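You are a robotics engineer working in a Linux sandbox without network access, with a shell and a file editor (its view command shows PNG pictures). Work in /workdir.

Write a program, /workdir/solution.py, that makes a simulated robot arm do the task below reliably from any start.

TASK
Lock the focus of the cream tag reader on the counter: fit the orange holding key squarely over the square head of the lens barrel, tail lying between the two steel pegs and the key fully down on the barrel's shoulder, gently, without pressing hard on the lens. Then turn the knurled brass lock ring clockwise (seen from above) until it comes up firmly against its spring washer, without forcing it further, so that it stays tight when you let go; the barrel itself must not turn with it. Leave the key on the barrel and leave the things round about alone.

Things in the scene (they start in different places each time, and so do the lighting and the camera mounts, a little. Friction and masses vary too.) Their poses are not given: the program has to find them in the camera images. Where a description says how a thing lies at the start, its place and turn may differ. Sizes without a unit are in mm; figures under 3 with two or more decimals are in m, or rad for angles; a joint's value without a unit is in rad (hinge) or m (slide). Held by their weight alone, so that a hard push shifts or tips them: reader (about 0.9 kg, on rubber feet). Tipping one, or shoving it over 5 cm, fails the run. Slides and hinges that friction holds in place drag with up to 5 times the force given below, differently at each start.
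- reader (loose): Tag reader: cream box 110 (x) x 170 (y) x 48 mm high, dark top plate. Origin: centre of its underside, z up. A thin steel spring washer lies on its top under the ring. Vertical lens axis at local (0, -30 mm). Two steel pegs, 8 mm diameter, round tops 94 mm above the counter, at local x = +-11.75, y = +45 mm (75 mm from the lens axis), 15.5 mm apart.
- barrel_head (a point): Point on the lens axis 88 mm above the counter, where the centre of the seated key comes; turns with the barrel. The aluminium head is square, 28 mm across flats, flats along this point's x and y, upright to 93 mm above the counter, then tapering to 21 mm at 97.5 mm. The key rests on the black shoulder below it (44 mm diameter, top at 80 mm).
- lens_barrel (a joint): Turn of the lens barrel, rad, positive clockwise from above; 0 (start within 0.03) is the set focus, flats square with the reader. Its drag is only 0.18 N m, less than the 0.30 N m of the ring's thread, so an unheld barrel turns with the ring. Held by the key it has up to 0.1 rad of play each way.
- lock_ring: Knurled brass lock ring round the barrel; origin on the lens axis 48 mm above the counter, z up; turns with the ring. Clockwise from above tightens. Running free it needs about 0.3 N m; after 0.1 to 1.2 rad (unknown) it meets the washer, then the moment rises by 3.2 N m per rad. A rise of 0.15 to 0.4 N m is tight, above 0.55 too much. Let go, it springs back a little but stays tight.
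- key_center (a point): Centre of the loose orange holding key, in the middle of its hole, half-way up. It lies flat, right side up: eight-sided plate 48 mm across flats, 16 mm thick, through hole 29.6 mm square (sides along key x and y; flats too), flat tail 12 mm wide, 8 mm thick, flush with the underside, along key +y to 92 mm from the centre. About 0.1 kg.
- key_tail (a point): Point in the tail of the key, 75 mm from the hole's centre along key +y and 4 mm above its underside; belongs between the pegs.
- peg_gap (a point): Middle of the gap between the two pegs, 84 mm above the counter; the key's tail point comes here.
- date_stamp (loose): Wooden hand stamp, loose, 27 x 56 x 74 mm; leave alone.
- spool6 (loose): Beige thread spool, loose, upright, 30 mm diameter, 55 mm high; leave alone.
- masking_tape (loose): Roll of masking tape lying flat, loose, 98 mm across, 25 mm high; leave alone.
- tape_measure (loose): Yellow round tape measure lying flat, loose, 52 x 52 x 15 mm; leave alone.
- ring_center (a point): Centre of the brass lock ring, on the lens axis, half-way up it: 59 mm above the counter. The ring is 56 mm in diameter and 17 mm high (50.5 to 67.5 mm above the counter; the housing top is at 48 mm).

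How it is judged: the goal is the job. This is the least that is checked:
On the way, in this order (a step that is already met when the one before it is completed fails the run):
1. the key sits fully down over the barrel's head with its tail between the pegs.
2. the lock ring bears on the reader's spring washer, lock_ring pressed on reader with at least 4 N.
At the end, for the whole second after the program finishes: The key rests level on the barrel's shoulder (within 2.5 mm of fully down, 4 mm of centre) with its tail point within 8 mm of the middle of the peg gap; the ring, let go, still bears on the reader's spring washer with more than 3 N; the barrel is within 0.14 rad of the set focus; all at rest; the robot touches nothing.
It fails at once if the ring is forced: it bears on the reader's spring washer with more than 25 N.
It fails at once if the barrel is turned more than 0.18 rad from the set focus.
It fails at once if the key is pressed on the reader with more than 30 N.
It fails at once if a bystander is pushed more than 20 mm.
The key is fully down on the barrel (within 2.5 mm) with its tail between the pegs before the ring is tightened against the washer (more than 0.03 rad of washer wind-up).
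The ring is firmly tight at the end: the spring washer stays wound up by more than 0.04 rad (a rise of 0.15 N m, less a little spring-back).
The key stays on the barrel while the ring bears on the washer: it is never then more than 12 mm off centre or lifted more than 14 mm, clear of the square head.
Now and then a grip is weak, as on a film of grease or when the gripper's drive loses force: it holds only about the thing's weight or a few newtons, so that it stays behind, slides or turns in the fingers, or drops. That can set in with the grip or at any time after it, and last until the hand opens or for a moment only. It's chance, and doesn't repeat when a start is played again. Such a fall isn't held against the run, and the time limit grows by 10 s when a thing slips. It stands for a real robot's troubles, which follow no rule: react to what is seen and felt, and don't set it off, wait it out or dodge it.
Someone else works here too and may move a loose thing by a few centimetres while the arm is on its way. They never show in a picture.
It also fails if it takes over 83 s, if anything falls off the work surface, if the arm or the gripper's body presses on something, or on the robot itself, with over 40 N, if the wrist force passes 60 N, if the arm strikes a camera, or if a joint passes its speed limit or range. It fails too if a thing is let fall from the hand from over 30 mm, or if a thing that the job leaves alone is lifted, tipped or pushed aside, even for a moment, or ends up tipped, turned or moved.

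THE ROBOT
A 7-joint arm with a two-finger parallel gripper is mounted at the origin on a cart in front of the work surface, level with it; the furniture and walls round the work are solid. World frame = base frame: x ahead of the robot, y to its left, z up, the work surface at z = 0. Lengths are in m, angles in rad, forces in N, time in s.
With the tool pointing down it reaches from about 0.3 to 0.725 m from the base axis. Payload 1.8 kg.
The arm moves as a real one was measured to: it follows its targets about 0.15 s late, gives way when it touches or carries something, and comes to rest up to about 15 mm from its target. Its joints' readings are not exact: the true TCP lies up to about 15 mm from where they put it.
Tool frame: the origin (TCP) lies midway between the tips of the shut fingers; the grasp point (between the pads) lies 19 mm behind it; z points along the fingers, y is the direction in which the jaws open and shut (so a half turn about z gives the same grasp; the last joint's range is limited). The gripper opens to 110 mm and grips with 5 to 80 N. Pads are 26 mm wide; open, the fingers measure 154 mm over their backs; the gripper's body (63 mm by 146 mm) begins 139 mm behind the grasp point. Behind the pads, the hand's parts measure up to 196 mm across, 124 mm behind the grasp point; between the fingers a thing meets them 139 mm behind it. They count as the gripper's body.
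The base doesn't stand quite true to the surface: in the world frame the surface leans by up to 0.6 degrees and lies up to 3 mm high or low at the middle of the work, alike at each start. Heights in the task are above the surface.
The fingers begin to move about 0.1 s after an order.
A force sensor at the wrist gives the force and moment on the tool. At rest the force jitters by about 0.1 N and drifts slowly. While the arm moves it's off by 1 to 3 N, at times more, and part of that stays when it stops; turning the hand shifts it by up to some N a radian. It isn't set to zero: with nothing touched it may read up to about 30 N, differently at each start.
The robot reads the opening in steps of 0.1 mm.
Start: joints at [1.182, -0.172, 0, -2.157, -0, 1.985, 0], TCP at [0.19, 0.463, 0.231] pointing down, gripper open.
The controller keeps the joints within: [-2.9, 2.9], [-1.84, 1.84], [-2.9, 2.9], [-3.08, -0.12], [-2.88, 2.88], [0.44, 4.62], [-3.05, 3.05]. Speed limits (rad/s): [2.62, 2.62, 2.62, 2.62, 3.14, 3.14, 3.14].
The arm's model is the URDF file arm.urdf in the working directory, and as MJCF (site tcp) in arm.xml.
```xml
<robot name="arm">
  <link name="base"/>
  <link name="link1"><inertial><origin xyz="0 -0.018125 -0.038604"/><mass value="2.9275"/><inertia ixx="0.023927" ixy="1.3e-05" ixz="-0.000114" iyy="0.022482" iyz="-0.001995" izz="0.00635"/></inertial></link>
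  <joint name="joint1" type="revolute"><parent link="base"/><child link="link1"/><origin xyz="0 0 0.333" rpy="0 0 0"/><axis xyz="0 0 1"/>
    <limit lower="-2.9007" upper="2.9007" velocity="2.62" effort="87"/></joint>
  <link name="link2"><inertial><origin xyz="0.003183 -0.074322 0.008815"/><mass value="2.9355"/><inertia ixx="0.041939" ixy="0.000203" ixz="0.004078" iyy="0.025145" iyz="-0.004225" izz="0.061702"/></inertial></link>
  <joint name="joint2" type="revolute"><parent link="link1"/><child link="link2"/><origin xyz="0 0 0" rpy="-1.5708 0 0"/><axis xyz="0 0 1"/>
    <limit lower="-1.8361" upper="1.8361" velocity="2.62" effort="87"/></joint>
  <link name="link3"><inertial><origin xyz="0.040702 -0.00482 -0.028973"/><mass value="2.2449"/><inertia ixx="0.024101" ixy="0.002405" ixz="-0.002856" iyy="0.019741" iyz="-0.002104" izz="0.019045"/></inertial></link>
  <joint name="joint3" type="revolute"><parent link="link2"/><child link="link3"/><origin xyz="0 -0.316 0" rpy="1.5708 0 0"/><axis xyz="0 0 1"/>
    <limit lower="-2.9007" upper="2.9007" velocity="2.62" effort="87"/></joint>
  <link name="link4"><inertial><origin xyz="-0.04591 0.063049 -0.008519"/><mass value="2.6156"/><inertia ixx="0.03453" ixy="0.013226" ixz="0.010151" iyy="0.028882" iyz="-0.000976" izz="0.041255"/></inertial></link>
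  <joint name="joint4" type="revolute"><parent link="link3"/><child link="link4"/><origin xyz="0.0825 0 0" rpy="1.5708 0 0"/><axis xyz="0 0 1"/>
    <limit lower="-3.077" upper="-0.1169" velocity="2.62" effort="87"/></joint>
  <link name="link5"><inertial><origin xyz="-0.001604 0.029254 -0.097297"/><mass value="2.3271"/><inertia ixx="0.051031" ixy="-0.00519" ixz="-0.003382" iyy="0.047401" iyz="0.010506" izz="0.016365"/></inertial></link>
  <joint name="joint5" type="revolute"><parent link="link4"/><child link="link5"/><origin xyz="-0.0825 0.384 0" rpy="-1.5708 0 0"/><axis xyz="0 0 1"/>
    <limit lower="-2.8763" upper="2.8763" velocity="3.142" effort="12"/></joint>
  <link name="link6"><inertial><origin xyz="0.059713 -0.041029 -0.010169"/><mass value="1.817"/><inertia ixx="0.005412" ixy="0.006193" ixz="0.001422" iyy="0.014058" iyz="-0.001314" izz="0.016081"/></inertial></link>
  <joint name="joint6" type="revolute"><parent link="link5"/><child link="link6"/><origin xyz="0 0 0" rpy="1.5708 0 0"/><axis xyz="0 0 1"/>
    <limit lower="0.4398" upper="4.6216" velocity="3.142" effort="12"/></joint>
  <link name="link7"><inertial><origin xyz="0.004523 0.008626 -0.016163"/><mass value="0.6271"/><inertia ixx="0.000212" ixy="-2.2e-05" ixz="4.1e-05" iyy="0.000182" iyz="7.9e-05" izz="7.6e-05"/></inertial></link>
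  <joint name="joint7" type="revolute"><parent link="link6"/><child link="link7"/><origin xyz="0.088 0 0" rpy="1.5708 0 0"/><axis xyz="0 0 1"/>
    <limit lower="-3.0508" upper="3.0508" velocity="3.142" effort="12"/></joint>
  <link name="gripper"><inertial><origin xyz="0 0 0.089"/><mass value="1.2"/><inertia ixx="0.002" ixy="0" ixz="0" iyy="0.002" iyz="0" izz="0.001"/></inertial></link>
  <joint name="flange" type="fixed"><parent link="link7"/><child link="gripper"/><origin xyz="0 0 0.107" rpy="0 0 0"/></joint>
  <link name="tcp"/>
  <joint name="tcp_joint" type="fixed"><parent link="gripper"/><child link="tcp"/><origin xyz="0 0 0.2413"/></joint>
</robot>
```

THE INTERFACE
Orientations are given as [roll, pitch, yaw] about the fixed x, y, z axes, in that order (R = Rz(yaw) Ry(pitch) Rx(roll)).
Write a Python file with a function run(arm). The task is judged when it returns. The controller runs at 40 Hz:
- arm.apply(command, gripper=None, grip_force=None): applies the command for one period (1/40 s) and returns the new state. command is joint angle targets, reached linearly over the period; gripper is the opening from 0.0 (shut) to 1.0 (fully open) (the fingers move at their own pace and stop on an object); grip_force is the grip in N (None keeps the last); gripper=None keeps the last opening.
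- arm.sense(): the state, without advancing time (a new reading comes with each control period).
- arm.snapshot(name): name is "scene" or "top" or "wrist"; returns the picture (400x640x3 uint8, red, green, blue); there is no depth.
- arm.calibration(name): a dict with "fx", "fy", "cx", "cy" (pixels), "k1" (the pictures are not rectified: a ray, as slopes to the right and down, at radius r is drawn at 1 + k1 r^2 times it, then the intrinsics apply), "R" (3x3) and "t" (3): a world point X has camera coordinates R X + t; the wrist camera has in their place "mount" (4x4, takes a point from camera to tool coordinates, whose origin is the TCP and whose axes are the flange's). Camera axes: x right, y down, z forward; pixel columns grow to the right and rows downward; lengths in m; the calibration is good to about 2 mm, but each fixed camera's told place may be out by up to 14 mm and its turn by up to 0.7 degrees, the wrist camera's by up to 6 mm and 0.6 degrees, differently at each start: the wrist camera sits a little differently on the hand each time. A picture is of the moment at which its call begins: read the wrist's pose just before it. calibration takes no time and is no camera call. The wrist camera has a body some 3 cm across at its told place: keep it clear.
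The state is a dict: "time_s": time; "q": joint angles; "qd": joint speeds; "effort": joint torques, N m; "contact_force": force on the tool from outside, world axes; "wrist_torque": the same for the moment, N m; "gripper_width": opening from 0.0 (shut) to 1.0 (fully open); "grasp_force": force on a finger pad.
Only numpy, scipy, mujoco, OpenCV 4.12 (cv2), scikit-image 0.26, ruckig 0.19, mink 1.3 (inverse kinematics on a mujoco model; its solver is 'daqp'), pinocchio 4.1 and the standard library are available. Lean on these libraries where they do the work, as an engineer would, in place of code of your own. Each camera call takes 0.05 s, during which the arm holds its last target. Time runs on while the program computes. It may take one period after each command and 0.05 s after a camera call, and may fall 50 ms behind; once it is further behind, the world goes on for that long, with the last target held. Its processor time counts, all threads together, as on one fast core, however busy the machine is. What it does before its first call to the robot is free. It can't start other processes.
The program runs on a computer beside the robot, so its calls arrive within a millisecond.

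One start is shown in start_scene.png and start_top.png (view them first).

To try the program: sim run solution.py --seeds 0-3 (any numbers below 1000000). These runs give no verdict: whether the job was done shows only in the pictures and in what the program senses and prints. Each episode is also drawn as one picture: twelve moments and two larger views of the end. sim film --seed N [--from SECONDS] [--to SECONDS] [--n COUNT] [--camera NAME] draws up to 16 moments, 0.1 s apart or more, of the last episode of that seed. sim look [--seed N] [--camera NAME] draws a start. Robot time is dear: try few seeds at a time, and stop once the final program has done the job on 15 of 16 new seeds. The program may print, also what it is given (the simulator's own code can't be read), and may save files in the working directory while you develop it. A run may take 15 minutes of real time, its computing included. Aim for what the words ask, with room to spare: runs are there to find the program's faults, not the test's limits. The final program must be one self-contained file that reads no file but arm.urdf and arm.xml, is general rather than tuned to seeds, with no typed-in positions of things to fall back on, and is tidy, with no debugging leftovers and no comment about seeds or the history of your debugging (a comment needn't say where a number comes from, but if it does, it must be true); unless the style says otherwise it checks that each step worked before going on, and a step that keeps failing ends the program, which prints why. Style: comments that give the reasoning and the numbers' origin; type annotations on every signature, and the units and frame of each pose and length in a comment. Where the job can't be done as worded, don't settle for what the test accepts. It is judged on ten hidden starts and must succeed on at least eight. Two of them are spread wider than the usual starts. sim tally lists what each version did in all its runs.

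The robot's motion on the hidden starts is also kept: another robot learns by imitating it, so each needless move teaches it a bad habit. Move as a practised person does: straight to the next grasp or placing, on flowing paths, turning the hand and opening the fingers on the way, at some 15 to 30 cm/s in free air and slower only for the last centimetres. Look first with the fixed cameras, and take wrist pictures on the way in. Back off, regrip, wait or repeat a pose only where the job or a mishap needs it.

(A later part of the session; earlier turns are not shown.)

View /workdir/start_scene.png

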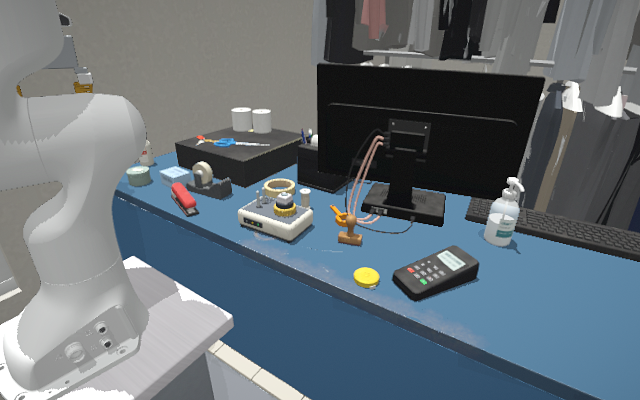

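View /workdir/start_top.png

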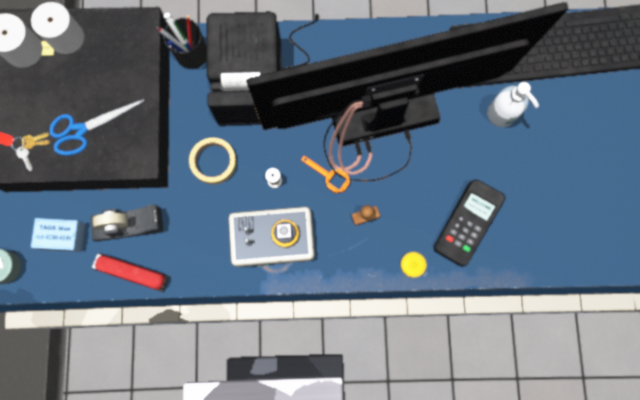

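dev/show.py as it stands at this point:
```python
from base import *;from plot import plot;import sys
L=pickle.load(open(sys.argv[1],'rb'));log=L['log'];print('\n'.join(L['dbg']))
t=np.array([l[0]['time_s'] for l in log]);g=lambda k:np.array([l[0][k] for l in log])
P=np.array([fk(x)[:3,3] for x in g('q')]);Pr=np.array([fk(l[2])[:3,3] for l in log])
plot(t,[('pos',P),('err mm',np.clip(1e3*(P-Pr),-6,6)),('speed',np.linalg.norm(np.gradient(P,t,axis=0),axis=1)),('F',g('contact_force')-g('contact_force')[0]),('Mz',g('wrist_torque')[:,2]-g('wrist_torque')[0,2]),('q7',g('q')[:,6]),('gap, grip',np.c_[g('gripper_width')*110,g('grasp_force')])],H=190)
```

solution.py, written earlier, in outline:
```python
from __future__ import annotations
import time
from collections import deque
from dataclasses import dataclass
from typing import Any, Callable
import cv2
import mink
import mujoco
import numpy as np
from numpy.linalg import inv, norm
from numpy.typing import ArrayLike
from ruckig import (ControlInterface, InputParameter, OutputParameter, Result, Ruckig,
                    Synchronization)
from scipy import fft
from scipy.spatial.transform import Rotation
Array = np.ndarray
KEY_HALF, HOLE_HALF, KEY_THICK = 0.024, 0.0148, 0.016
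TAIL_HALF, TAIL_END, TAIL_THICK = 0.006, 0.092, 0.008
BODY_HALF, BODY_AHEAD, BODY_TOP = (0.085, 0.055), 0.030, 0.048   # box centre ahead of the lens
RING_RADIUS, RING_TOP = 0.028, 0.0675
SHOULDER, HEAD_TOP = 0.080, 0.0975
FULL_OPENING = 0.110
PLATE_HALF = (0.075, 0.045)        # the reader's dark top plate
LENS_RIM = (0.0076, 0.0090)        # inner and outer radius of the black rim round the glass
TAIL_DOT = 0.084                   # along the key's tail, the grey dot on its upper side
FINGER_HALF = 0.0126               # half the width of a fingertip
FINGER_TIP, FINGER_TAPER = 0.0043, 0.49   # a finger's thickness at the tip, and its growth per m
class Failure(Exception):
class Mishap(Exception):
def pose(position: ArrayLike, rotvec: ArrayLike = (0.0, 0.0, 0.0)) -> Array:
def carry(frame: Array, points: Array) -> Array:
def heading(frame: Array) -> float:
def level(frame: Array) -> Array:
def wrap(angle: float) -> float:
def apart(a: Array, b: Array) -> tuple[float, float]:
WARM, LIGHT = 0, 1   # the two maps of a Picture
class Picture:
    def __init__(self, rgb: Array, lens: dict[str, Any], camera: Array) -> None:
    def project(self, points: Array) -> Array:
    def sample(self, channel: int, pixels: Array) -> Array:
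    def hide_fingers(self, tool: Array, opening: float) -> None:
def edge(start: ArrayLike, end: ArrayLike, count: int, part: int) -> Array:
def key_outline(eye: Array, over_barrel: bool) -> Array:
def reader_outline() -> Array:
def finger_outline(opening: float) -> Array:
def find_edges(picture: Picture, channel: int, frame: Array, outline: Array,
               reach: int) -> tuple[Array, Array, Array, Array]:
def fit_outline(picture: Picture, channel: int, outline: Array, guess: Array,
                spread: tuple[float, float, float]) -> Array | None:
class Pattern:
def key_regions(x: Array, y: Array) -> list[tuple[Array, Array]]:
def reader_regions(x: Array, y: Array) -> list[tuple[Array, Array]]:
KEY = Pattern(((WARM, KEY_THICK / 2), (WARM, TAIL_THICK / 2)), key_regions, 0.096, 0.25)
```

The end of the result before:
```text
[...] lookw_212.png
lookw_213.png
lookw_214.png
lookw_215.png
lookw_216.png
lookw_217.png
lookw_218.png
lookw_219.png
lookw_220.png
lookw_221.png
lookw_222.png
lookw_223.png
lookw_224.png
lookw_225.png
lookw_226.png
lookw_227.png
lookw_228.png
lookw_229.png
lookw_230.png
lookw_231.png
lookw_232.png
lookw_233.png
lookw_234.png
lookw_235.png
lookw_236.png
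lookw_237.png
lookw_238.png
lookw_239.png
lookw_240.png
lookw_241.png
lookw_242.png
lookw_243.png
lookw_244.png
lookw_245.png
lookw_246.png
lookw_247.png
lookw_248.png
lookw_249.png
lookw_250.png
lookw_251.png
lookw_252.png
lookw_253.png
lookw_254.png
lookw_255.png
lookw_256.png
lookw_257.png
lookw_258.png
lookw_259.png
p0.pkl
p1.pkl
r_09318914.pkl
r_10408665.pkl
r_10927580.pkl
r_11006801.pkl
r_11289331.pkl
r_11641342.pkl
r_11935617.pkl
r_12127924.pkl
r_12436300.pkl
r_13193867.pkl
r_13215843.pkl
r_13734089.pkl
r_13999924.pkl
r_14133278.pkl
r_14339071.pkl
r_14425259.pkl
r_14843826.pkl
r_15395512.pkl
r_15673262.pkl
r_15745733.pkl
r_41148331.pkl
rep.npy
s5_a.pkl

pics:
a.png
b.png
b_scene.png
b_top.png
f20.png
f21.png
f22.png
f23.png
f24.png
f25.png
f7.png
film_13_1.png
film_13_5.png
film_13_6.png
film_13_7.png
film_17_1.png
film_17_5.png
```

```bash
cd /workdir && ls pics | tail -40; sim tally | tail -30; python - <<'E'
import cv2,numpy as np
a=[cv2.imread(f'data/looktop_{s}.png') for s in (139,165,118,5)]
cv2.imwrite('pics/b.png',np.vstack([np.hstack(a[:2]),np.hstack(a[2:])]))
E
sim look --seed 139 --camera scene
```

View /workdir/pics/b.png

```text
film_31_119.png
film_31_154.png
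film_31_158.png
film_31_169.png
film_33_154.png
film_33_169.png
film_34_26.png
film_35_27.png
film_38_13.png
film_38_139.png
film_38_165.png
film_39_139.png
film_3_0.png
film_9_0.png
film_9_1.png
film_9_2.png
film_9_3.png
film_9_4.png
film_9_5.png
look_1.png
look_10.png
look_11.png
look_12.png
look_13.png
look_14.png
look_2.png
look_3.png
look_4.png
look_5.png
look_6.png
look_7.png
look_8.png
look_9.png
m.png
p.png
part_0_24.png
part_1_26.png
part_2_27.png
part_3_139.png
part_4_139.png
versions 1-2: 2 runs
version 3, dev/try.py: 1 runs, on seeds 0; peak wrist force 8 N, highest fall 0 mm, largest shift of a thing to be left alone 0 mm
version 4, dev/try.py: 6 runs, on seeds 0-5; peak wrist force 21 N, highest fall 0 mm, largest shift of a thing to be left alone 0 mm
version 5, dev/try.py: 4 runs, on seeds 1,5-7; peak wrist force 18 N, highest fall 0 mm, largest shift of a thing to be left alone 0 mm
version 6, dev/try.py: 4 runs, on seeds 1,5,7-8; peak wrist force 23 N, highest fall 0 mm, largest shift of a thing to be left alone 0 mm
version 7, dev/try.py: 4 runs, on seeds 20-23; peak wrist force 25 N, highest fall 54 mm, largest shift of a thing to be left alone 0 mm
version 8, dev/try.py: 4 runs, on seeds 7,20,24-25; peak wrist force 25 N, highest fall 47 mm, largest shift of a thing to be left alone 0 mm
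version 9, dev/try.py: 6 runs, on seeds 10,101,119,154,158,169; peak wrist force 25 N, highest fall 0 mm, largest shift of a thing to be left alone 0 mm
version 10, dev/try.py: 2 runs, on seeds 154,169; peak wrist force 24 N, highest fall 0 mm, largest shift of a thing to be left alone 0 mm
version 11, dev/try.py: 1 runs, on seeds 26; peak wrist force 20 N, highest fall 38 mm, largest shift of a thing to be left alone 0 mm
version 12, dev/try.py: 1 runs, on seeds 27; peak wrist force 17 N, highest fall 0 mm, largest shift of a thing to be left alone 0 mm
version 13, solution.py as it stands: 3 runs, on seeds 13,139,165; peak wrist force 22 N, highest fall 0 mm, largest shift of a thing to be left alone 0 mm
version 14, dev/try.py: 1 runs, on seeds 139; peak wrist force 18 N, highest fall 0 mm, largest shift of a thing to be left alone 0 mm
picture: /workdir/pics/look_155.png
```

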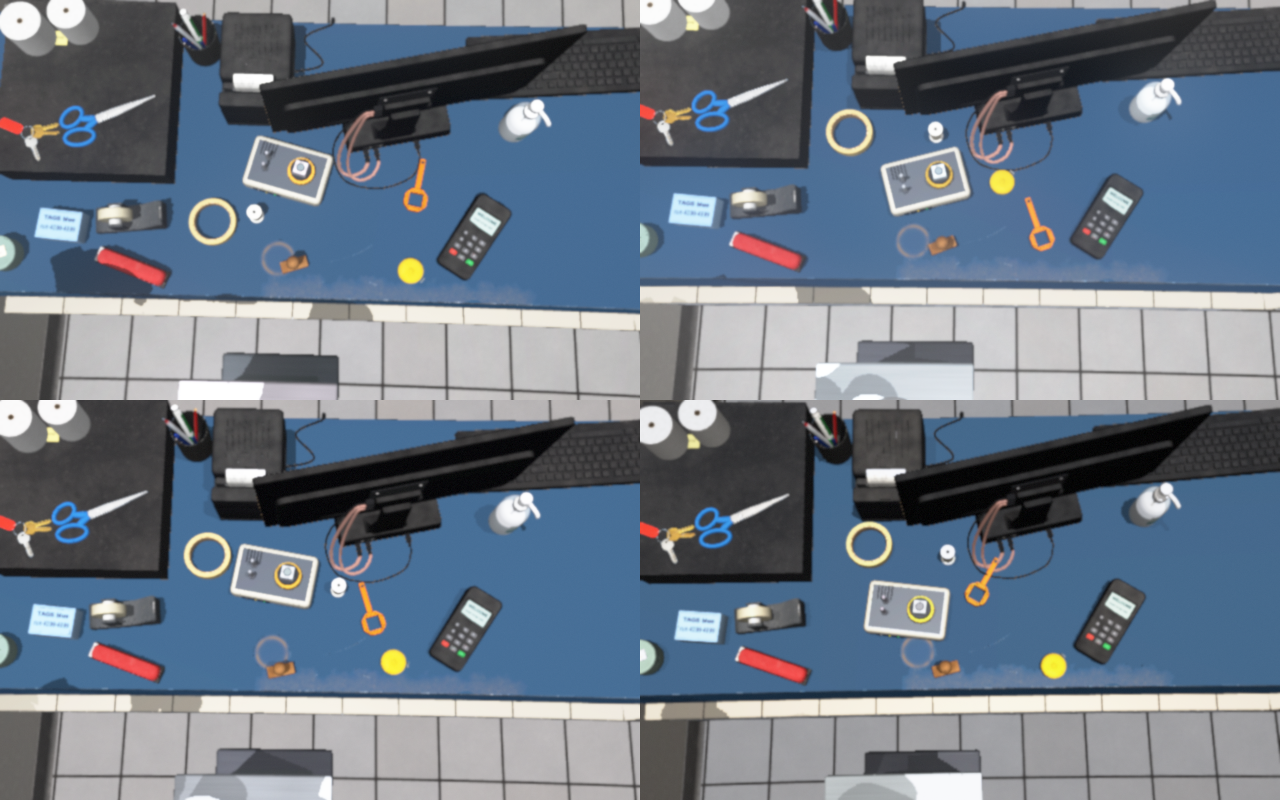

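```bash
cd /workdir && python - <<'E'
import cv2,numpy as np
a=cv2.imread('pics/look_155.png');print(a.shape)
b=cv2.imread('pics/part_4_139.png');print(b.shape)
E
cat data/first.txt | head -60; cat dev/an20.py | head -60
```

View /workdir/pics/part_4_139.png

```text
(400, 640, 3)
(900, 1200, 3)
 0.00 mount      tcp [189.2 461.8 230.3] [-0.7 -3.8  0.9  0.1  0.1  0. ]
 0.38 topkey     tcp [189.5 461.1 229.7] [ 480.  -264.     0.     0.     0.    -8.1]
 0.38 topreader  tcp [189.5 461.1 229.7] [ 508.  -140.     0.     0.     0.    83.6]
 2.77 reader     tcp [ 418.6 -103.6  198.3] [ 509.2 -151.8    4.4   -0.6    0.9   82.6]
 3.08 key        tcp [ 448.  -179.   174.5] [ 446.5 -252.8    7.1   -0.1    0.    -9. ]
 3.33 key        tcp [ 464.9 -229.7  151.9] [ 446.7 -252.2    5.     0.1   -0.1   -8.9]
 3.60 key        tcp [ 447.3 -253.7  126. ] [ 446.7 -251.8    3.9   -0.    -0.3   -8.8]
 3.88 key        tcp [ 446.9 -251.8   73.5] [ 446.8 -250.2    3.8   -0.6   -0.1   -8.6]
 4.15 key        tcp [ 447.  -250.8   31. ] [ 447.  -248.4    3.4   -0.6   -0.    -8.4]
 4.42 key        tcp [ 446.5 -248.1   18.6] [ 446.9 -247.7    3.    -0.7   -0.2   -8.4]
 4.70 key        tcp [ 446.8 -247.6    8.8] [ 446.9 -247.4    3.3   -0.6   -0.4   -8.4]
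 5.08 held0 dot -0.07 tcp [ 446.8 -247.6    8.9] 
 5.08 held0 45.2 tcp [ 446.8 -247.6    8.9] [ -1.   -0.3   4.9 179.9 -10.    0.1]
 5.30 held       tcp [ 447.  -247.4   13.4] [ -1.1  -0.2   5.  179.6 -10.2   0.1]
 6.50 reader     tcp [ 446.6 -247.1   91.9] [ 508.6 -148.1    1.2   -0.5    1.6   82.9]
 6.50 seated     tcp [ 446.6 -247.1   91.9] 
 6.62 lost 0.00  tcp [ 446.6 -247.1   91.8] [ 447.5 -245.1    3.7   -0.3   -0.3  -12.5]
 6.78 key        tcp [ 446.8 -247.    91.5] [ 447.5 -245.1    3.7   -0.3   -0.2  -12.5]
 7.05 key        tcp [ 448.1 -246.2   57.6] [ 447.6 -244.1    3.6   -0.7   -0.3  -12.4]
 7.33 key        tcp [ 447.3 -243.4   20.4] [ 447.9 -242.5    3.6   -0.7   -0.2  -12.2]
 7.60 key        tcp [ 448.5 -242.9   13.6] [ 447.8 -242.1    3.3   -0.6   -0.5  -12.2]
 8.10 held0 dot -0.06 tcp [ 448.3 -243.3   10.5] 
 8.10 held0 42.8 tcp [ 448.3 -243.3   10.5] [  -2.    -0.3    6.2 -179.9  -10.3   -0.4]
 8.32 held       tcp [ 447.8 -242.5   13.5] [  -2.    -0.3    6.1 -179.9  -10.4   -0.4]
 8.55 held       tcp [ 447.5 -240.9   48.8] [  -2.1   -0.3    6.2 -179.9  -10.5   -0.5]
 8.78 held       tcp [ 447.3 -241.3  100.7] [  -2.    -0.3    6.1 -179.8  -10.5   -0.4]
 9.00 held       tcp [ 457.5 -227.5  129.3] [  -2.    -0.3    6.1 -179.7  -10.5   -0.4]
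 9.22 held       tcp [ 472.6 -204.5  130.4] [  -2.1   -0.4    6.3 -179.7  -10.7   -0.5]
 9.45 held       tcp [ 483.7 -187.3  129.2] [  -2.    -0.4    6.2 -179.7  -10.7   -0.5]
 9.45 reader     tcp [ 483.7 -187.3  129.2] [ 507.7 -149.1    0.9   -0.5    1.2   82.7]
 9.45 rel        tcp [ 483.7 -187.3  129.2] [-50.1  21.  121.1   1.5   0.5 -53.3]
 9.68 held       tcp [ 495.7 -166.9  130. ] [  -2.    -0.4    6.2 -179.7  -10.6   -0.5]
 9.68 reader     tcp [ 495.7 -166.9  130. ] [ 507.  -149.4    0.7   -0.4    1.1   82.6]
 9.68 rel        tcp [ 495.7 -166.9  130. ] [-28.5  11.8 122.3   1.1   0.3 -30.7]
 9.90 held       tcp [ 502.3 -155.   127. ] [  -1.9   -0.3    6.3 -179.7  -10.9   -0.5]
 9.90 reader     tcp [ 502.3 -155.   127. ] [ 506.5 -149.4    0.1   -0.3    0.9   82.6]
 9.90 rel        tcp [ 502.3 -155.   127. ] [-11.9   4.5 123.    0.7   0.2 -13.6]
10.12 held       tcp [ 507.  -147.1  117.4] [  -2.1   -0.4    6.8 -179.7  -11.    -0.5]
10.12 reader     tcp [ 507.  -147.1  117.4] [ 506.4 -149.4    0.6   -0.3    0.9   82.6]
10.12 rel        tcp [ 507.  -147.1  117.4] [ -2.1  -0.2 112.9   0.6   0.3  -2.4]
10.35 held       tcp [ 506.1 -147.5  111.1] [  -2.    -0.4    6.6 -179.5  -11.    -0.5]
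10.35 reader     tcp [ 506.1 -147.5  111.1] [ 506.9 -149.4    1.3   -0.6    1.1   82.8]
10.35 rel        tcp [ 506.1 -147.5  111.1] [ -0.9   0.4 103.6   1.    0.    0.2]
11.25 touch 0.7 3.7N tcp [ 506.5 -146.8   89. ] 
11.78 reader     tcp [ 507.  -146.7   89.2] [ 506.7 -148.6    1.6   -0.5    1.1   82.7]
11.78 seated     tcp [ 507.  -146.7   89.2] [-0.7 -0.7  0.8  0.5  0.9  0.2]
12.05 reader     tcp [ 505.8 -148.5   82.6] [ 506.8 -148.3    1.5   -0.5    1.1   82.8]
12.32 reader     tcp [ 505.9 -147.1   68.9] [ 507.8 -147.6    2.5   -0.7    0.8   82.9]
12.60 reader     tcp [ 507.2 -147.1   57.4] [ 508.6 -146.3    2.8   -0.6    0.5   83. ]
15.05 stop a=0.622 level=0.345 rise=0.253 met=0.5472460635311673 (np.True_, False, np.False_) tcp [ 507.2 -144.9   58.1] 
16.50 reader     tcp [ 507.2 -144.7  137.3] [ 509.3 -148.8    2.5   -0.8    0.6   82.8]
16.50 seated     tcp [ 507.2 -144.7  137.3] [ 0.5  0.   1.4  0.3  0.7 -1.2]
import sys;sys.path.insert(0,'.')
from base import pickle;import glob;from solution import *
from multiprocessing import Pool
cal=pickle.load(open('data/p1.pkl','rb'))[0];W=cal['wrist'];o=[]
for f in sorted(glob.glob('data/lookw_*')):
    m=calibrate_mount(cv2.imread(f)[:,:,::-1],W,.11)
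    if m is None:print('FAIL',f)
    else:o.append((m@inv(W['mount']))[:3,3]*1e3)
print(len(o),np.min(o,0),np.max(o,0),np.mean(o,0))
c=cal['top'];V=np.eye(4);V[:3,:3]=c['R'];V[:3,3]=c['t']
def one(f):
    p=Picture(cv2.imread(f)[:,:,::-1],c,inv(V));return f[13:-4],[(*r[:2,3].round(3).tolist(),round(heading(r),2)) for r in (search(p,P,pose(WORK_CENTRE),WORK_EXTENT,np.pi,lambda:0) for P in (KEY,READER))]
class Fake:
    def __init__(s):s.q=np.array([1.182,-.172,0,-2.157,0,1.985,0]);s.t=0
    def sense(s):return dict(q=s.q,time_s=s.t,contact_force=np.zeros(3),wrist_torque=np.zeros(3),gripper_width=1)
    def apply(s,c,**k):s.t+=.025;s.q=s.h.plan[-4];return s.sense()
def fuzz(k):
    r=np.random.default_rng(k);a=Fake();h=a.h=Hand(a);worst=0
    try:
        for j in range(25):
            g=np.array([r.uniform(.35,.62),r.uniform(-.42,.12),r.choice([.006,.11,.056]),r.uniform(-1.2,2.2),r.choice([0,.17])])
            for i in range(r.integers(5,25)):
                h.steer(g+r.normal(0,.0005,5),.15);h.wait(.2);worst=max(worst,norm(h.ik.get_transform_frame_to_world('tcp','site').translation()-h.stance[:3]))
            m=j%3
            if m==0:h.brake()
            elif m==1:h.finish()
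            else:
                h.finish();h.halt()
                for i in range(20):h.run_axes({YAW:-r.uniform(.15,.45)});h.step()
                h.halt()
    except Exception as e:return repr(e)[:300]
    return round(float(worst),4)
with Pool(4) as P:
    R=P.map(one,sorted(glob.glob('data/looktop_*')));print(sorted(R,key=lambda r:-r[1][0][0])[:4],sorted(R,key=lambda r:-r[1][1][0])[:4],sep='\n');print(np.min([r[1] for r in R],0),np.max([r[1] for r in R],0));print(P.map(fuzz,range(16)))
```

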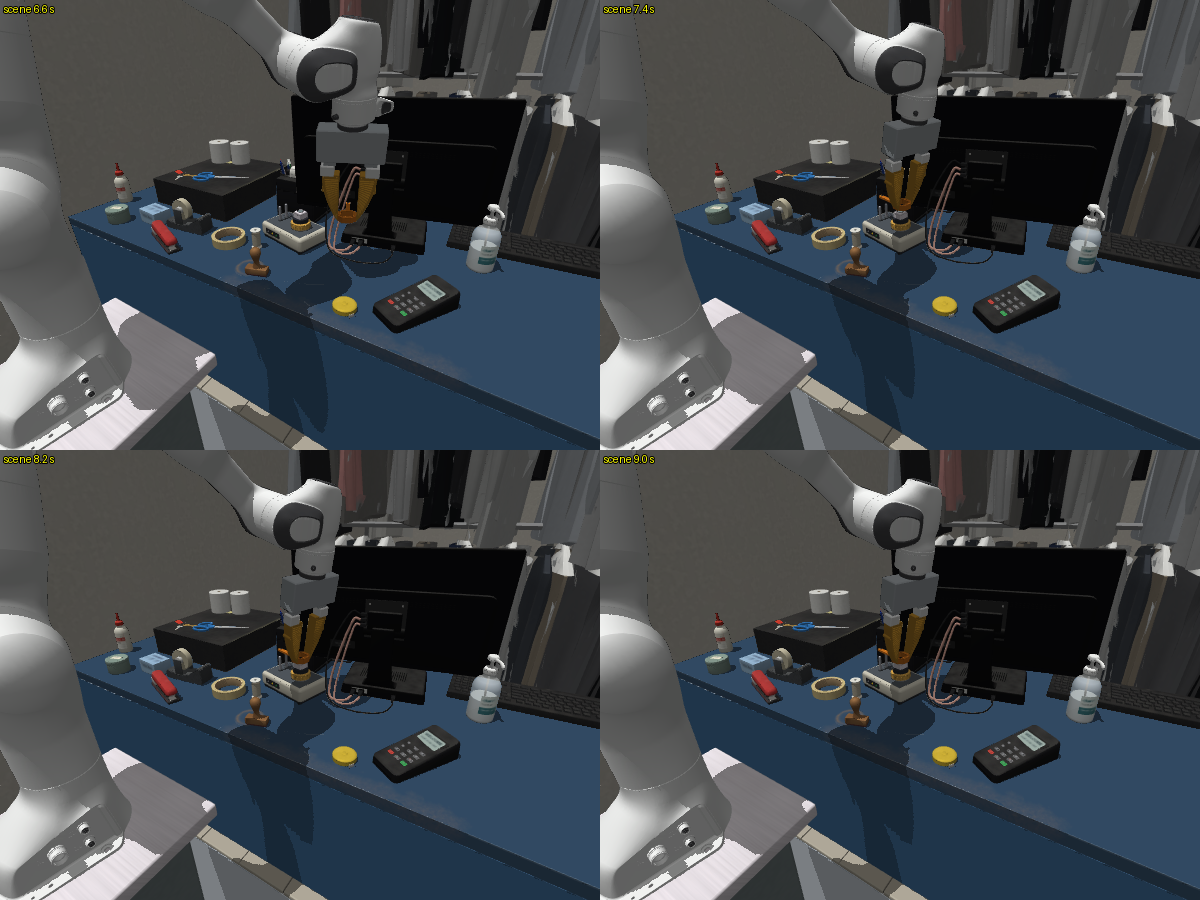

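```bash
cd /workdir && cat dev/base.py | head -30; python - <<'E'
import sys;sys.path.insert(0,'dev')
import pickle,cv2,numpy as np
d=pickle.load(open('data/p1.pkl','rb'));print(type(d),len(d),[type(x) for x in d]);print(d[0])
for n in ('scene','top'):
    a=cv2.imread(f'start_{n}.png');print(a.shape)
    a=(255*(a/255.)**0.5).astype(np.uint8)
    cv2.imwrite(f'pics/b_{n}.png',cv2.resize(a,None,fx=2,fy=2,interpolation=cv2.INTER_CUBIC))
E
```

View /workdir/pics/b_scene.png

View /workdir/pics/b_top.png

```text
import numpy as np, cv2, mujoco, mink, pickle, time
from ruckig import Ruckig, InputParameter, OutputParameter, Result
from scipy.spatial.transform import Rotation as Rot
DT=1/40
model=mujoco.MjModel.from_xml_path('arm.xml'); data=mujoco.MjData(model)
def fk(q):
    data.qpos[:]=q; mujoco.mj_kinematics(model,data)
    T=np.eye(4);T[:3,:3]=data.site_xmat[0].reshape(3,3);T[:3,3]=data.site_xpos[0];return T
def tool(p):
    T=np.eye(4);T[:3,:3]=Rot.from_euler('xyz',[np.pi,-p[4],p[3]]).as_matrix();T[:3,3]=p[:3];return T
def back(c,uv,z):
    x=np.array([(uv[0]-c['cx'])/c['fx'],(uv[1]-c['cy'])/c['fy']]);y=x.copy()
    for _ in range(9): y=x/(1+c['k1']*y@y)
    o=-c['R'].T@c['t'];d=c['R'].T@np.r_[y,1];return o+d*(z-o[2])/d[2]
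<class 'tuple'> 3 [<class 'dict'>, <class 'list'>, <class 'list'>]
{'top': {'fx': 661.4982272495739, 'fy': 661.4982272495739, 'cx': 319.6043723125109, 'cy': 198.78917973388988, 'k1': 0.08502766836447753, 'R': array([[-0.0030844 , -0.99999463,  0.0011042 ],
       [-0.98543041,  0.0028517 , -0.17005522],
       [ 0.17005116, -0.00161263, -0.98543392]]), 't': array([-0.10492209,  0.51525482,  1.31135913])}, 'wrist': {'fx': 411.48331329363936, 'fy': 411.48331329363936, 'cx': 322.34636184568717, 'cy': 202.26193237428532, 'k1': 0.03277851880846599, 'mount': array([[ 3.44577738e-04, -9.67956443e-01, -2.51117913e-01,
         8.36728952e-02],
       [ 9.99999778e-01,  1.90522637e-04,  6.37788225e-04,
         1.86692108e-02],
       [-5.69507575e-04, -2.51118077e-01,  9.67956294e-01,
        -2.22306478e-01],
       [ 0.00000000e+00,  0.00000000e+00,  0.00000000e+00,
         1.00000000e+00]])}}
(400, 640, 3)
(400, 640, 3)
```

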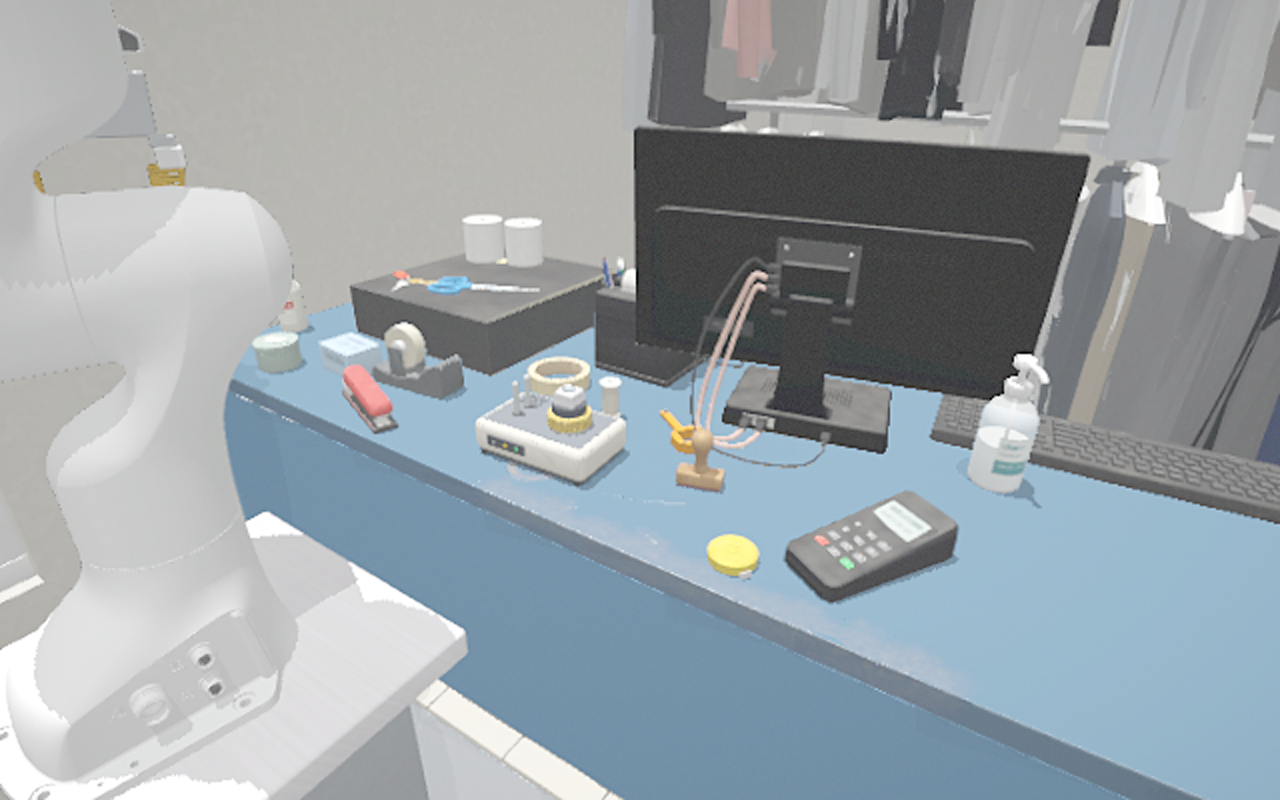

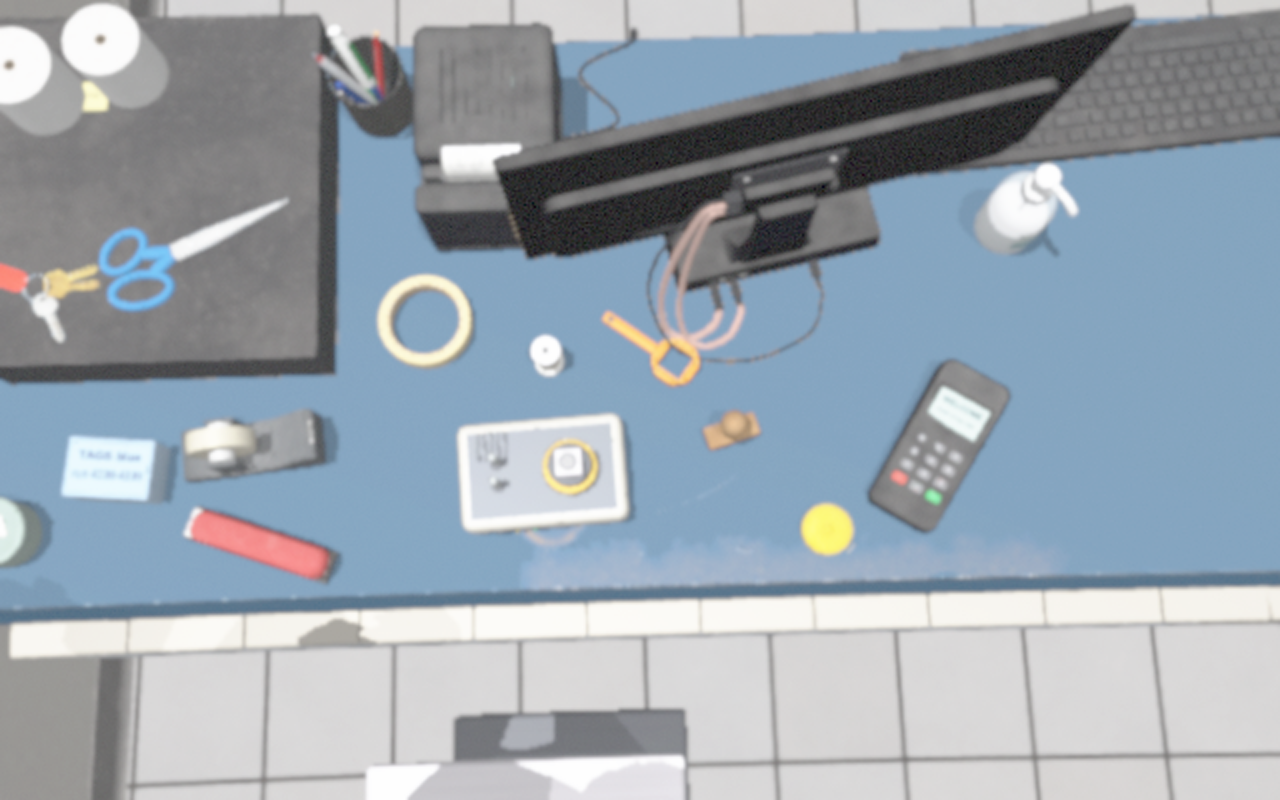

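```bash
cd /workdir && cat > dev/an21.py <<'E'
import sys;sys.path.insert(0,'.')
from base import pickle,back;import glob;from solution import *
from multiprocessing import Pool
c=pickle.load(open('data/p1.pkl','rb'))[0]['top'];V=np.eye(4);V[:3,:3]=c['R'];V[:3,3]=c['t']
ref=cv2.imread('data/looktop_139.png');sift=cv2.SIFT_create(contrastThreshold=.02);k0,d0=sift.detectAndCompute(ref,None)
def one(f):
    im=cv2.imread(f);k,d=sift.detectAndCompute(im,None)
    m=[a for a,b in cv2.BFMatcher().knnMatch(d,d0,k=2) if a.distance<.75*b.distance]
    H,inl=cv2.findHomography(np.float32([k[a.queryIdx].pt for a in m]),np.float32([k0[a.trainIdx].pt for a in m]),cv2.RANSAC,1.5)
    w=cv2.warpPerspective(im,H,(640,400),borderMode=cv2.BORDER_REPLICATE)
    p=Picture(w[:,:,::-1],c,inv(V));return [int(f[13:-4]),inl.sum()]+[v for r in (search(p,P,pose(WORK_CENTRE),WORK_EXTENT,np.pi,lambda:0) for P in (KEY,READER)) for v in (*r[:2,3],heading(r))]
with Pool(4) as P:R=np.array(P.map(one,sorted(glob.glob('data/looktop_*'))))
r=R[R[:,0]==139][0];off=np.array([.581,-.087])-r[5:7];print(off)
R[:,2:4]+=off;R[:,5:7]+=off
np.set_printoptions(precision=3,suppress=True,linewidth=200)
s=(R[:,5]-.581)*.97+(R[:,6]+.087)*.24
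R=np.c_[R,s];print(R[np.argsort(-s)][:14]);print(np.sort(R[:,5]));print(np.sort(R[:,6]));print(np.sort(R[:,7]));print(np.sort(R[:,2]));print(np.sort(R[:,4]))
np.save('data/starts.npy',R)
E
python dev/an21.py; python - <<'E'
import glob,pickle
for f in glob.glob('/workdir/data/*.pkl'):
    d=pickle.load(open(f,'rb'))
    if isinstance(d,dict) and 'scene' in d: print(f)
E
```

```text
[ 0.013 -0.019]
[[139.    949.      0.533  -0.323  -0.242   0.581  -0.087   1.258   0.   ]
 [118.    296.      0.469  -0.251   0.258   0.561  -0.075   1.358  -0.017]
 [163.    178.      0.425  -0.163  -0.142   0.525  -0.023   1.758  -0.039]
 [168.    157.      0.453  -0.303  -0.242   0.541  -0.095   1.758  -0.041]
 [170.    206.      0.453  -0.127  -0.242   0.513   0.017   1.858  -0.041]
 [117.    181.      0.501  -0.315  -0.242   0.541  -0.103   1.458  -0.043]
 [165.    191.      0.409  -0.311   0.358   0.537  -0.095   1.858  -0.045]
 [143.    279.      0.453  -0.219  -0.142   0.509   0.005   1.658  -0.048]
 [135.    168.      0.429  -0.207   0.058   0.513  -0.015   1.858  -0.049]
 [102.    196.      0.477  -0.291   0.158   0.501   0.033   1.458  -0.049]
 [  3.    289.      0.397  -0.195  -0.542   0.505   0.013   1.558  -0.05 ]
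 [108.    180.      0.513  -0.319   0.358   0.525  -0.087   1.458  -0.054]
 [  8.    172.      0.457  -0.227  -0.142   0.509  -0.027   1.758  -0.055]
 [127.    263.      0.381  -0.231   0.258   0.513  -0.047   1.758  -0.056]]
[0.429 0.433 0.433 0.437 0.437 0.437 0.437 0.437 0.437 0.441 0.441 0.441 0.441 0.441 0.441 0.441 0.441 0.445 0.449 0.449 0.449 0.449 0.449 0.453 0.453 0.453 0.453 0.453 0.453 0.453 0.453 0.457 0.457
 0.461 0.461 0.461 0.461 0.465 0.465 0.465 0.465 0.465 0.469 0.469 0.469 0.469 0.469 0.473 0.473 0.473 0.473 0.473 0.477 0.477 0.477 0.477 0.477 0.477 0.481 0.481 0.481 0.485 0.485 0.485 0.485 0.489
 0.489 0.489 0.489 0.493 0.501 0.501 0.501 0.501 0.501 0.501 0.505 0.505 0.509 0.509 0.513 0.513 0.513 0.513 0.517 0.525 0.525 0.537 0.541 0.541 0.561 0.581]
[-0.151 -0.143 -0.139 -0.127 -0.127 -0.119 -0.111 -0.107 -0.103 -0.095 -0.095 -0.095 -0.087 -0.087 -0.087 -0.087 -0.083 -0.083 -0.083 -0.075 -0.075 -0.075 -0.075 -0.075 -0.067 -0.067 -0.059 -0.059
 -0.055 -0.051 -0.051 -0.047 -0.047 -0.043 -0.043 -0.043 -0.039 -0.039 -0.039 -0.035 -0.035 -0.035 -0.031 -0.031 -0.031 -0.027 -0.023 -0.023 -0.023 -0.023 -0.023 -0.019 -0.019 -0.019 -0.019 -0.019
 -0.015 -0.015 -0.015 -0.015 -0.011 -0.007 -0.007 -0.003  0.001  0.001  0.001  0.005  0.005  0.005  0.009  0.013  0.013  0.013  0.017  0.017  0.017  0.025  0.025  0.025  0.025  0.025  0.029  0.033
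  0.033  0.033  0.033  0.033  0.037  0.037  0.041  0.053]
[1.258 1.258 1.258 1.258 1.258 1.258 1.258 1.258 1.358 1.358 1.358 1.358 1.358 1.358 1.358 1.358 1.358 1.358 1.358 1.358 1.358 1.358 1.358 1.358 1.358 1.358 1.358 1.358 1.358 1.358 1.458 1.458 1.458
 1.458 1.458 1.458 1.458 1.458 1.458 1.458 1.458 1.458 1.458 1.458 1.558 1.558 1.558 1.558 1.558 1.558 1.558 1.558 1.558 1.558 1.558 1.558 1.658 1.658 1.658 1.658 1.658 1.658 1.658 1.658 1.658 1.658
 1.658 1.658 1.658 1.658 1.658 1.658 1.758 1.758 1.758 1.758 1.758 1.758 1.758 1.758 1.758 1.758 1.758 1.758 1.758 1.858 1.858 1.858 1.858 1.858 1.858 1.858]
[0.357 0.361 0.365 0.365 0.369 0.369 0.369 0.373 0.373 0.373 0.373 0.377 0.381 0.389 0.393 0.397 0.401 0.401 0.405 0.405 0.409 0.409 0.413 0.417 0.421 0.425 0.425 0.425 0.429 0.429 0.429 0.429 0.433
 0.433 0.433 0.437 0.437 0.441 0.441 0.441 0.445 0.453 0.453 0.453 0.453 0.453 0.457 0.461 0.461 0.461 0.465 0.465 0.465 0.469 0.469 0.469 0.473 0.477 0.477 0.477 0.477 0.477 0.481 0.481 0.485 0.485
 0.489 0.489 0.493 0.497 0.497 0.501 0.501 0.505 0.509 0.509 0.509 0.513 0.513 0.513 0.513 0.517 0.521 0.521 0.521 0.521 0.525 0.533 0.533 0.537 0.541 0.577]
[-0.742 -0.642 -0.642 -0.642 -0.642 -0.542 -0.542 -0.542 -0.542 -0.542 -0.542 -0.542 -0.542 -0.442 -0.442 -0.442 -0.342 -0.342 -0.342 -0.342 -0.342 -0.342 -0.342 -0.242 -0.242 -0.242 -0.242 -0.242
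 -0.242 -0.242 -0.242 -0.242 -0.142 -0.142 -0.142 -0.142 -0.142 -0.142 -0.142 -0.142 -0.142 -0.142 -0.042  0.058  0.058  0.058  0.058  0.058  0.058  0.058  0.058  0.158  0.158  0.158  0.158  0.158
  0.158  0.158  0.158  0.158  0.158  0.258  0.258  0.258  0.258  0.258  0.258  0.258  0.258  0.358  0.358  0.358  0.358  0.358  0.358  0.358  0.358  0.358  0.358  0.358  0.358  0.458  0.458  0.558
  0.558  0.558  0.558  0.558  0.558  0.758  0.758  0.958]
/workdir/data/p0.pkl
```

```bash
cd /workdir && cat > dev/an22.py <<'E'
import sys;sys.path.insert(0,'.')
from base import *
np.set_printoptions(precision=3,suppress=True,linewidth=200)
d=pickle.load(open('data/p0.pkl','rb'));print({k:type(v) for k,v in d.items()})
for k,v in d.items():
    if isinstance(v,dict):print(k,v.keys())
    if isinstance(v,(tuple,list)):print(k,[type(x) for x in v][:5])
E
python dev/an22.py; sim look --seed 0 --camera scene; sim look --seed 0 --camera top
```

```text
{'top': <class 'tuple'>, 'scene': <class 'tuple'>, 'wrist': <class 'tuple'>}
top [<class 'numpy.ndarray'>, <class 'dict'>]
scene [<class 'numpy.ndarray'>, <class 'dict'>]
wrist [<class 'numpy.ndarray'>, <class 'dict'>]
picture: /workdir/pics/look_156.png
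picture: /workdir/pics/look_157.png
```

```bash
cd /workdir && cat > dev/an22.py <<'E'
import sys;sys.path.insert(0,'.')
from base import *
np.set_printoptions(precision=3,suppress=True,linewidth=200)
d=pickle.load(open('data/p0.pkl','rb'))
for n in ('scene','top'):
    a=d[n][0][:,:,::-1];print(n,np.abs(a.astype(int)-cv2.imread(f'start_{n}.png')).mean())
    cv2.imwrite(f'pics/b_{n}.png',cv2.resize((255*(a/255.)**0.5).astype(np.uint8),None,fx=2,fy=2,interpolation=cv2.INTER_CUBIC))
E
python dev/an22.py
```

View /workdir/pics/b_scene.png

View /workdir/pics/b_top.png

```text
scene 29.114127604166665
top 26.73708984375
```

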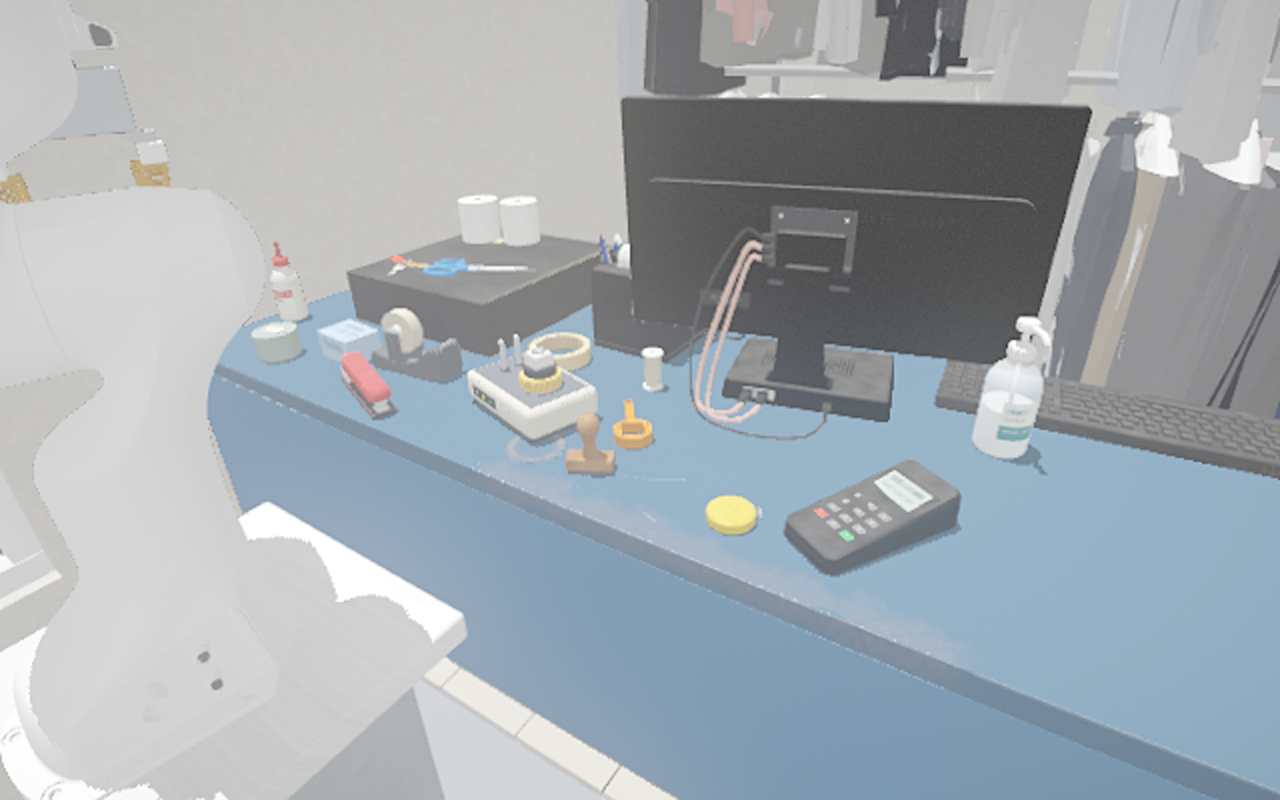

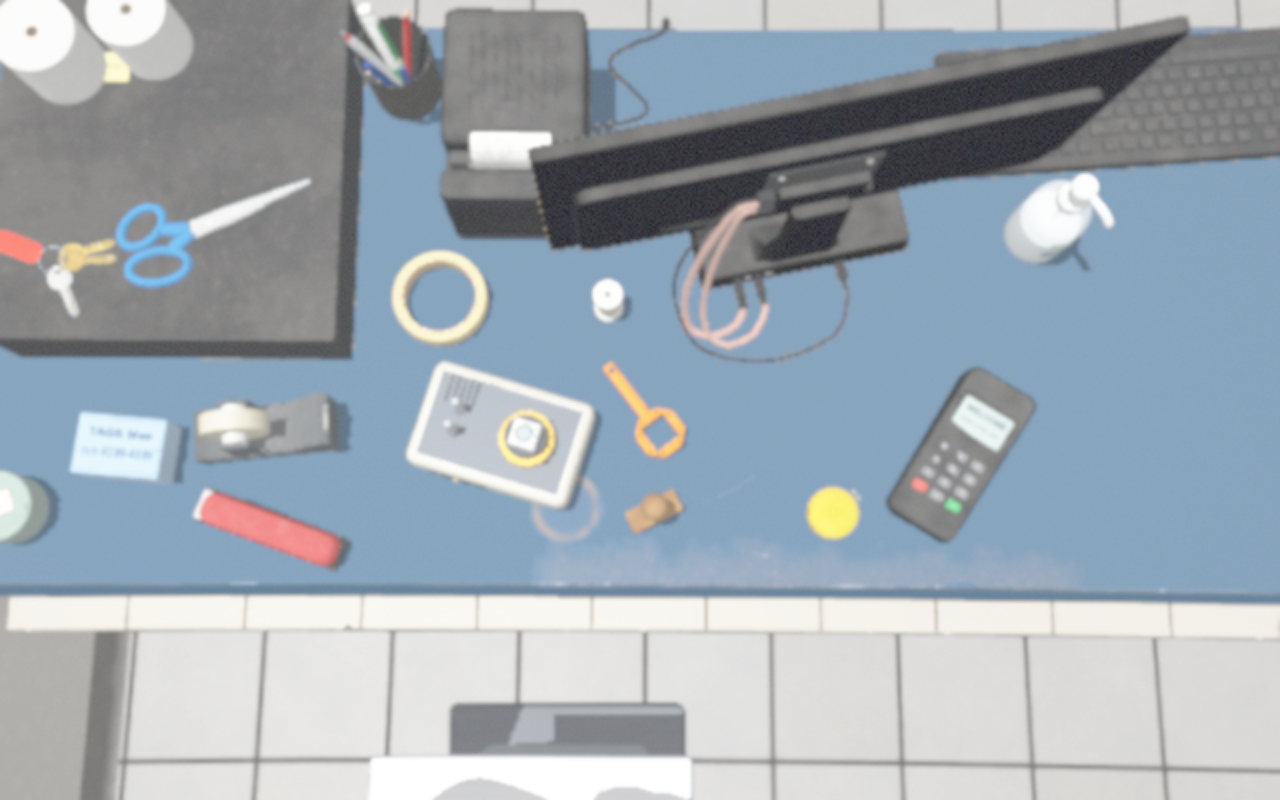

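```bash
cd /workdir && cat > dev/an22.py <<'E'
import sys;sys.path.insert(0,'.')
from base import *
np.set_printoptions(precision=3,suppress=True,linewidth=200)
d=pickle.load(open('data/p0.pkl','rb'))
def tri(s,t):
    A=0;b=0;L=[]
    for n,uv in(('scene',s),('top',t)):
        c=d[n][1];uv=np.array(uv)/2-.25;p=back(c,uv,0);q=back(c,uv,.1);u=(q-p)/np.linalg.norm(q-p);M=np.eye(3)-np.outer(u,u);A=A+M;b=b+M@p;L.append((M,p))
    x=np.linalg.solve(A,b);return x,round(np.linalg.norm(L[0][0]@(x-L[0][1])),4)
for n,s,t in [('TL',(623,100),(532,160)),('TR',(1088,110),(1184,30)),('BL',(633,320),(553,247)),('bulge TL',(651,182),(578,200)),('bulge TR',(1030,208),(1100,100)),('screwL',(783,215),(782,179)),('screwR',(848,220),(871,160)),('baseR',(889,402),(906,237)),('spool',(652,353),(607,294)),('lens',(539,354),(524,434)),('tape',(731,510),(833,512))]: print(n,*tri(s,t))
E
python dev/an22.py; ls -t data/r_*.pkl | head -3; python dev/show.py $(ls -t data/r_*.pkl | head -1) | tail -25
```

```text
TL [ 0.645 -0.025  0.393] 0.0027
TR [ 0.749 -0.539  0.385] 0.0046
BL [ 0.663 -0.018  0.081] 0.0017
bulge TL [ 0.648 -0.058  0.291] 0.0055
bulge TR [ 0.735 -0.507  0.283] 0.0024
screwL [ 0.676 -0.236  0.258] 0.0041
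screwR [ 0.693 -0.314  0.257] 0.0031
baseR [ 0.692 -0.393  0.024] 0.0041
spool [ 0.622 -0.073  0.055] 0.0004
lens [0.471 0.006 0.098] 0.0006
tape [ 0.401 -0.307  0.012] 0.0011
data/r_14133278.pkl
data/r_15395512.pkl
data/r_11289331.pkl
 8.10 rel        tcp [575.8 -87.7 111.2] [ -4.6   3.7 104.5   1.8  -0.1  -0.4]
 8.32 held       tcp [575.8 -87.7 111.1] [  -1.    -0.5    5.4 -179.5  -10.6    0.1]
 8.32 reader     tcp [575.8 -87.7 111.1] [581.4 -86.6   1.2  -1.    1.1  74.2]
 8.32 rel        tcp [575.8 -87.7 111.1] [ -4.6   3.7 104.5   1.8  -0.2  -0.4]
 8.55 held       tcp [575.9 -87.7 111.2] [  -1.    -0.5    5.4 -179.5  -10.6    0.1]
 8.55 reader     tcp [575.9 -87.7 111.2] [581.4 -86.6   1.1  -1.1   1.1  74.2]
 8.55 rel        tcp [575.9 -87.7 111.2] [ -4.6   3.7 104.6   1.8  -0.1  -0.4]
 8.78 held       tcp [575.8 -87.7 111.1] [  -1.    -0.5    5.4 -179.5  -10.6    0.1]
 8.78 reader     tcp [575.8 -87.7 111.1] [581.4 -86.7   1.2  -1.    1.1  74.2]
 8.78 rel        tcp [575.8 -87.7 111.1] [ -4.6   3.7 104.5   1.8  -0.2  -0.4]
 9.00 held       tcp [575.8 -87.7 111.1] [  -1.    -0.5    5.4 -179.5  -10.6    0.1]
 9.00 reader     tcp [575.8 -87.7 111.1] [581.4 -86.7   1.2  -1.1   1.1  74.2]
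 9.00 rel        tcp [575.8 -87.7 111.1] [ -4.6   3.7 104.5   1.8  -0.2  -0.4]
 9.22 held       tcp [575.8 -87.7 111.1] [  -1.    -0.5    5.4 -179.5  -10.6    0.1]
 9.22 reader     tcp [575.8 -87.7 111.1] [581.4 -86.6   1.1  -1.    1.1  74.3]
 9.22 rel        tcp [575.8 -87.7 111.1] [ -4.6   3.7 104.6   1.8  -0.1  -0.4]
 9.45 held       tcp [575.9 -87.7 111.2] [  -1.    -0.5    5.4 -179.5  -10.6    0.1]
 9.45 reader     tcp [575.9 -87.7 111.2] [581.4 -86.6   1.1  -1.    1.1  74.2]
 9.45 rel        tcp [575.9 -87.7 111.2] [ -4.6   3.7 104.5   1.8  -0.1  -0.4]
 9.68 held       tcp [575.9 -87.7 111.1] [  -1.    -0.5    5.4 -179.5  -10.6    0.1]
 9.68 reader     tcp [575.9 -87.7 111.1] [581.4 -86.6   1.2  -1.    1.1  74.2]
 9.68 rel        tcp [575.9 -87.7 111.1] [ -4.6   3.7 104.5   1.8  -0.1  -0.4]
 9.90 held       tcp [575.9 -87.7 111.2] [  -1.    -0.5    5.3 -179.5  -10.7    0.1]
 9.90 reader     tcp [575.9 -87.7 111.2] [581.5 -86.7   1.2  -1.1   1.1  74.3]
 9.90 rel        tcp [575.9 -87.7 111.2] [ -4.6   3.7 104.6   1.8  -0.1  -0.4]
```

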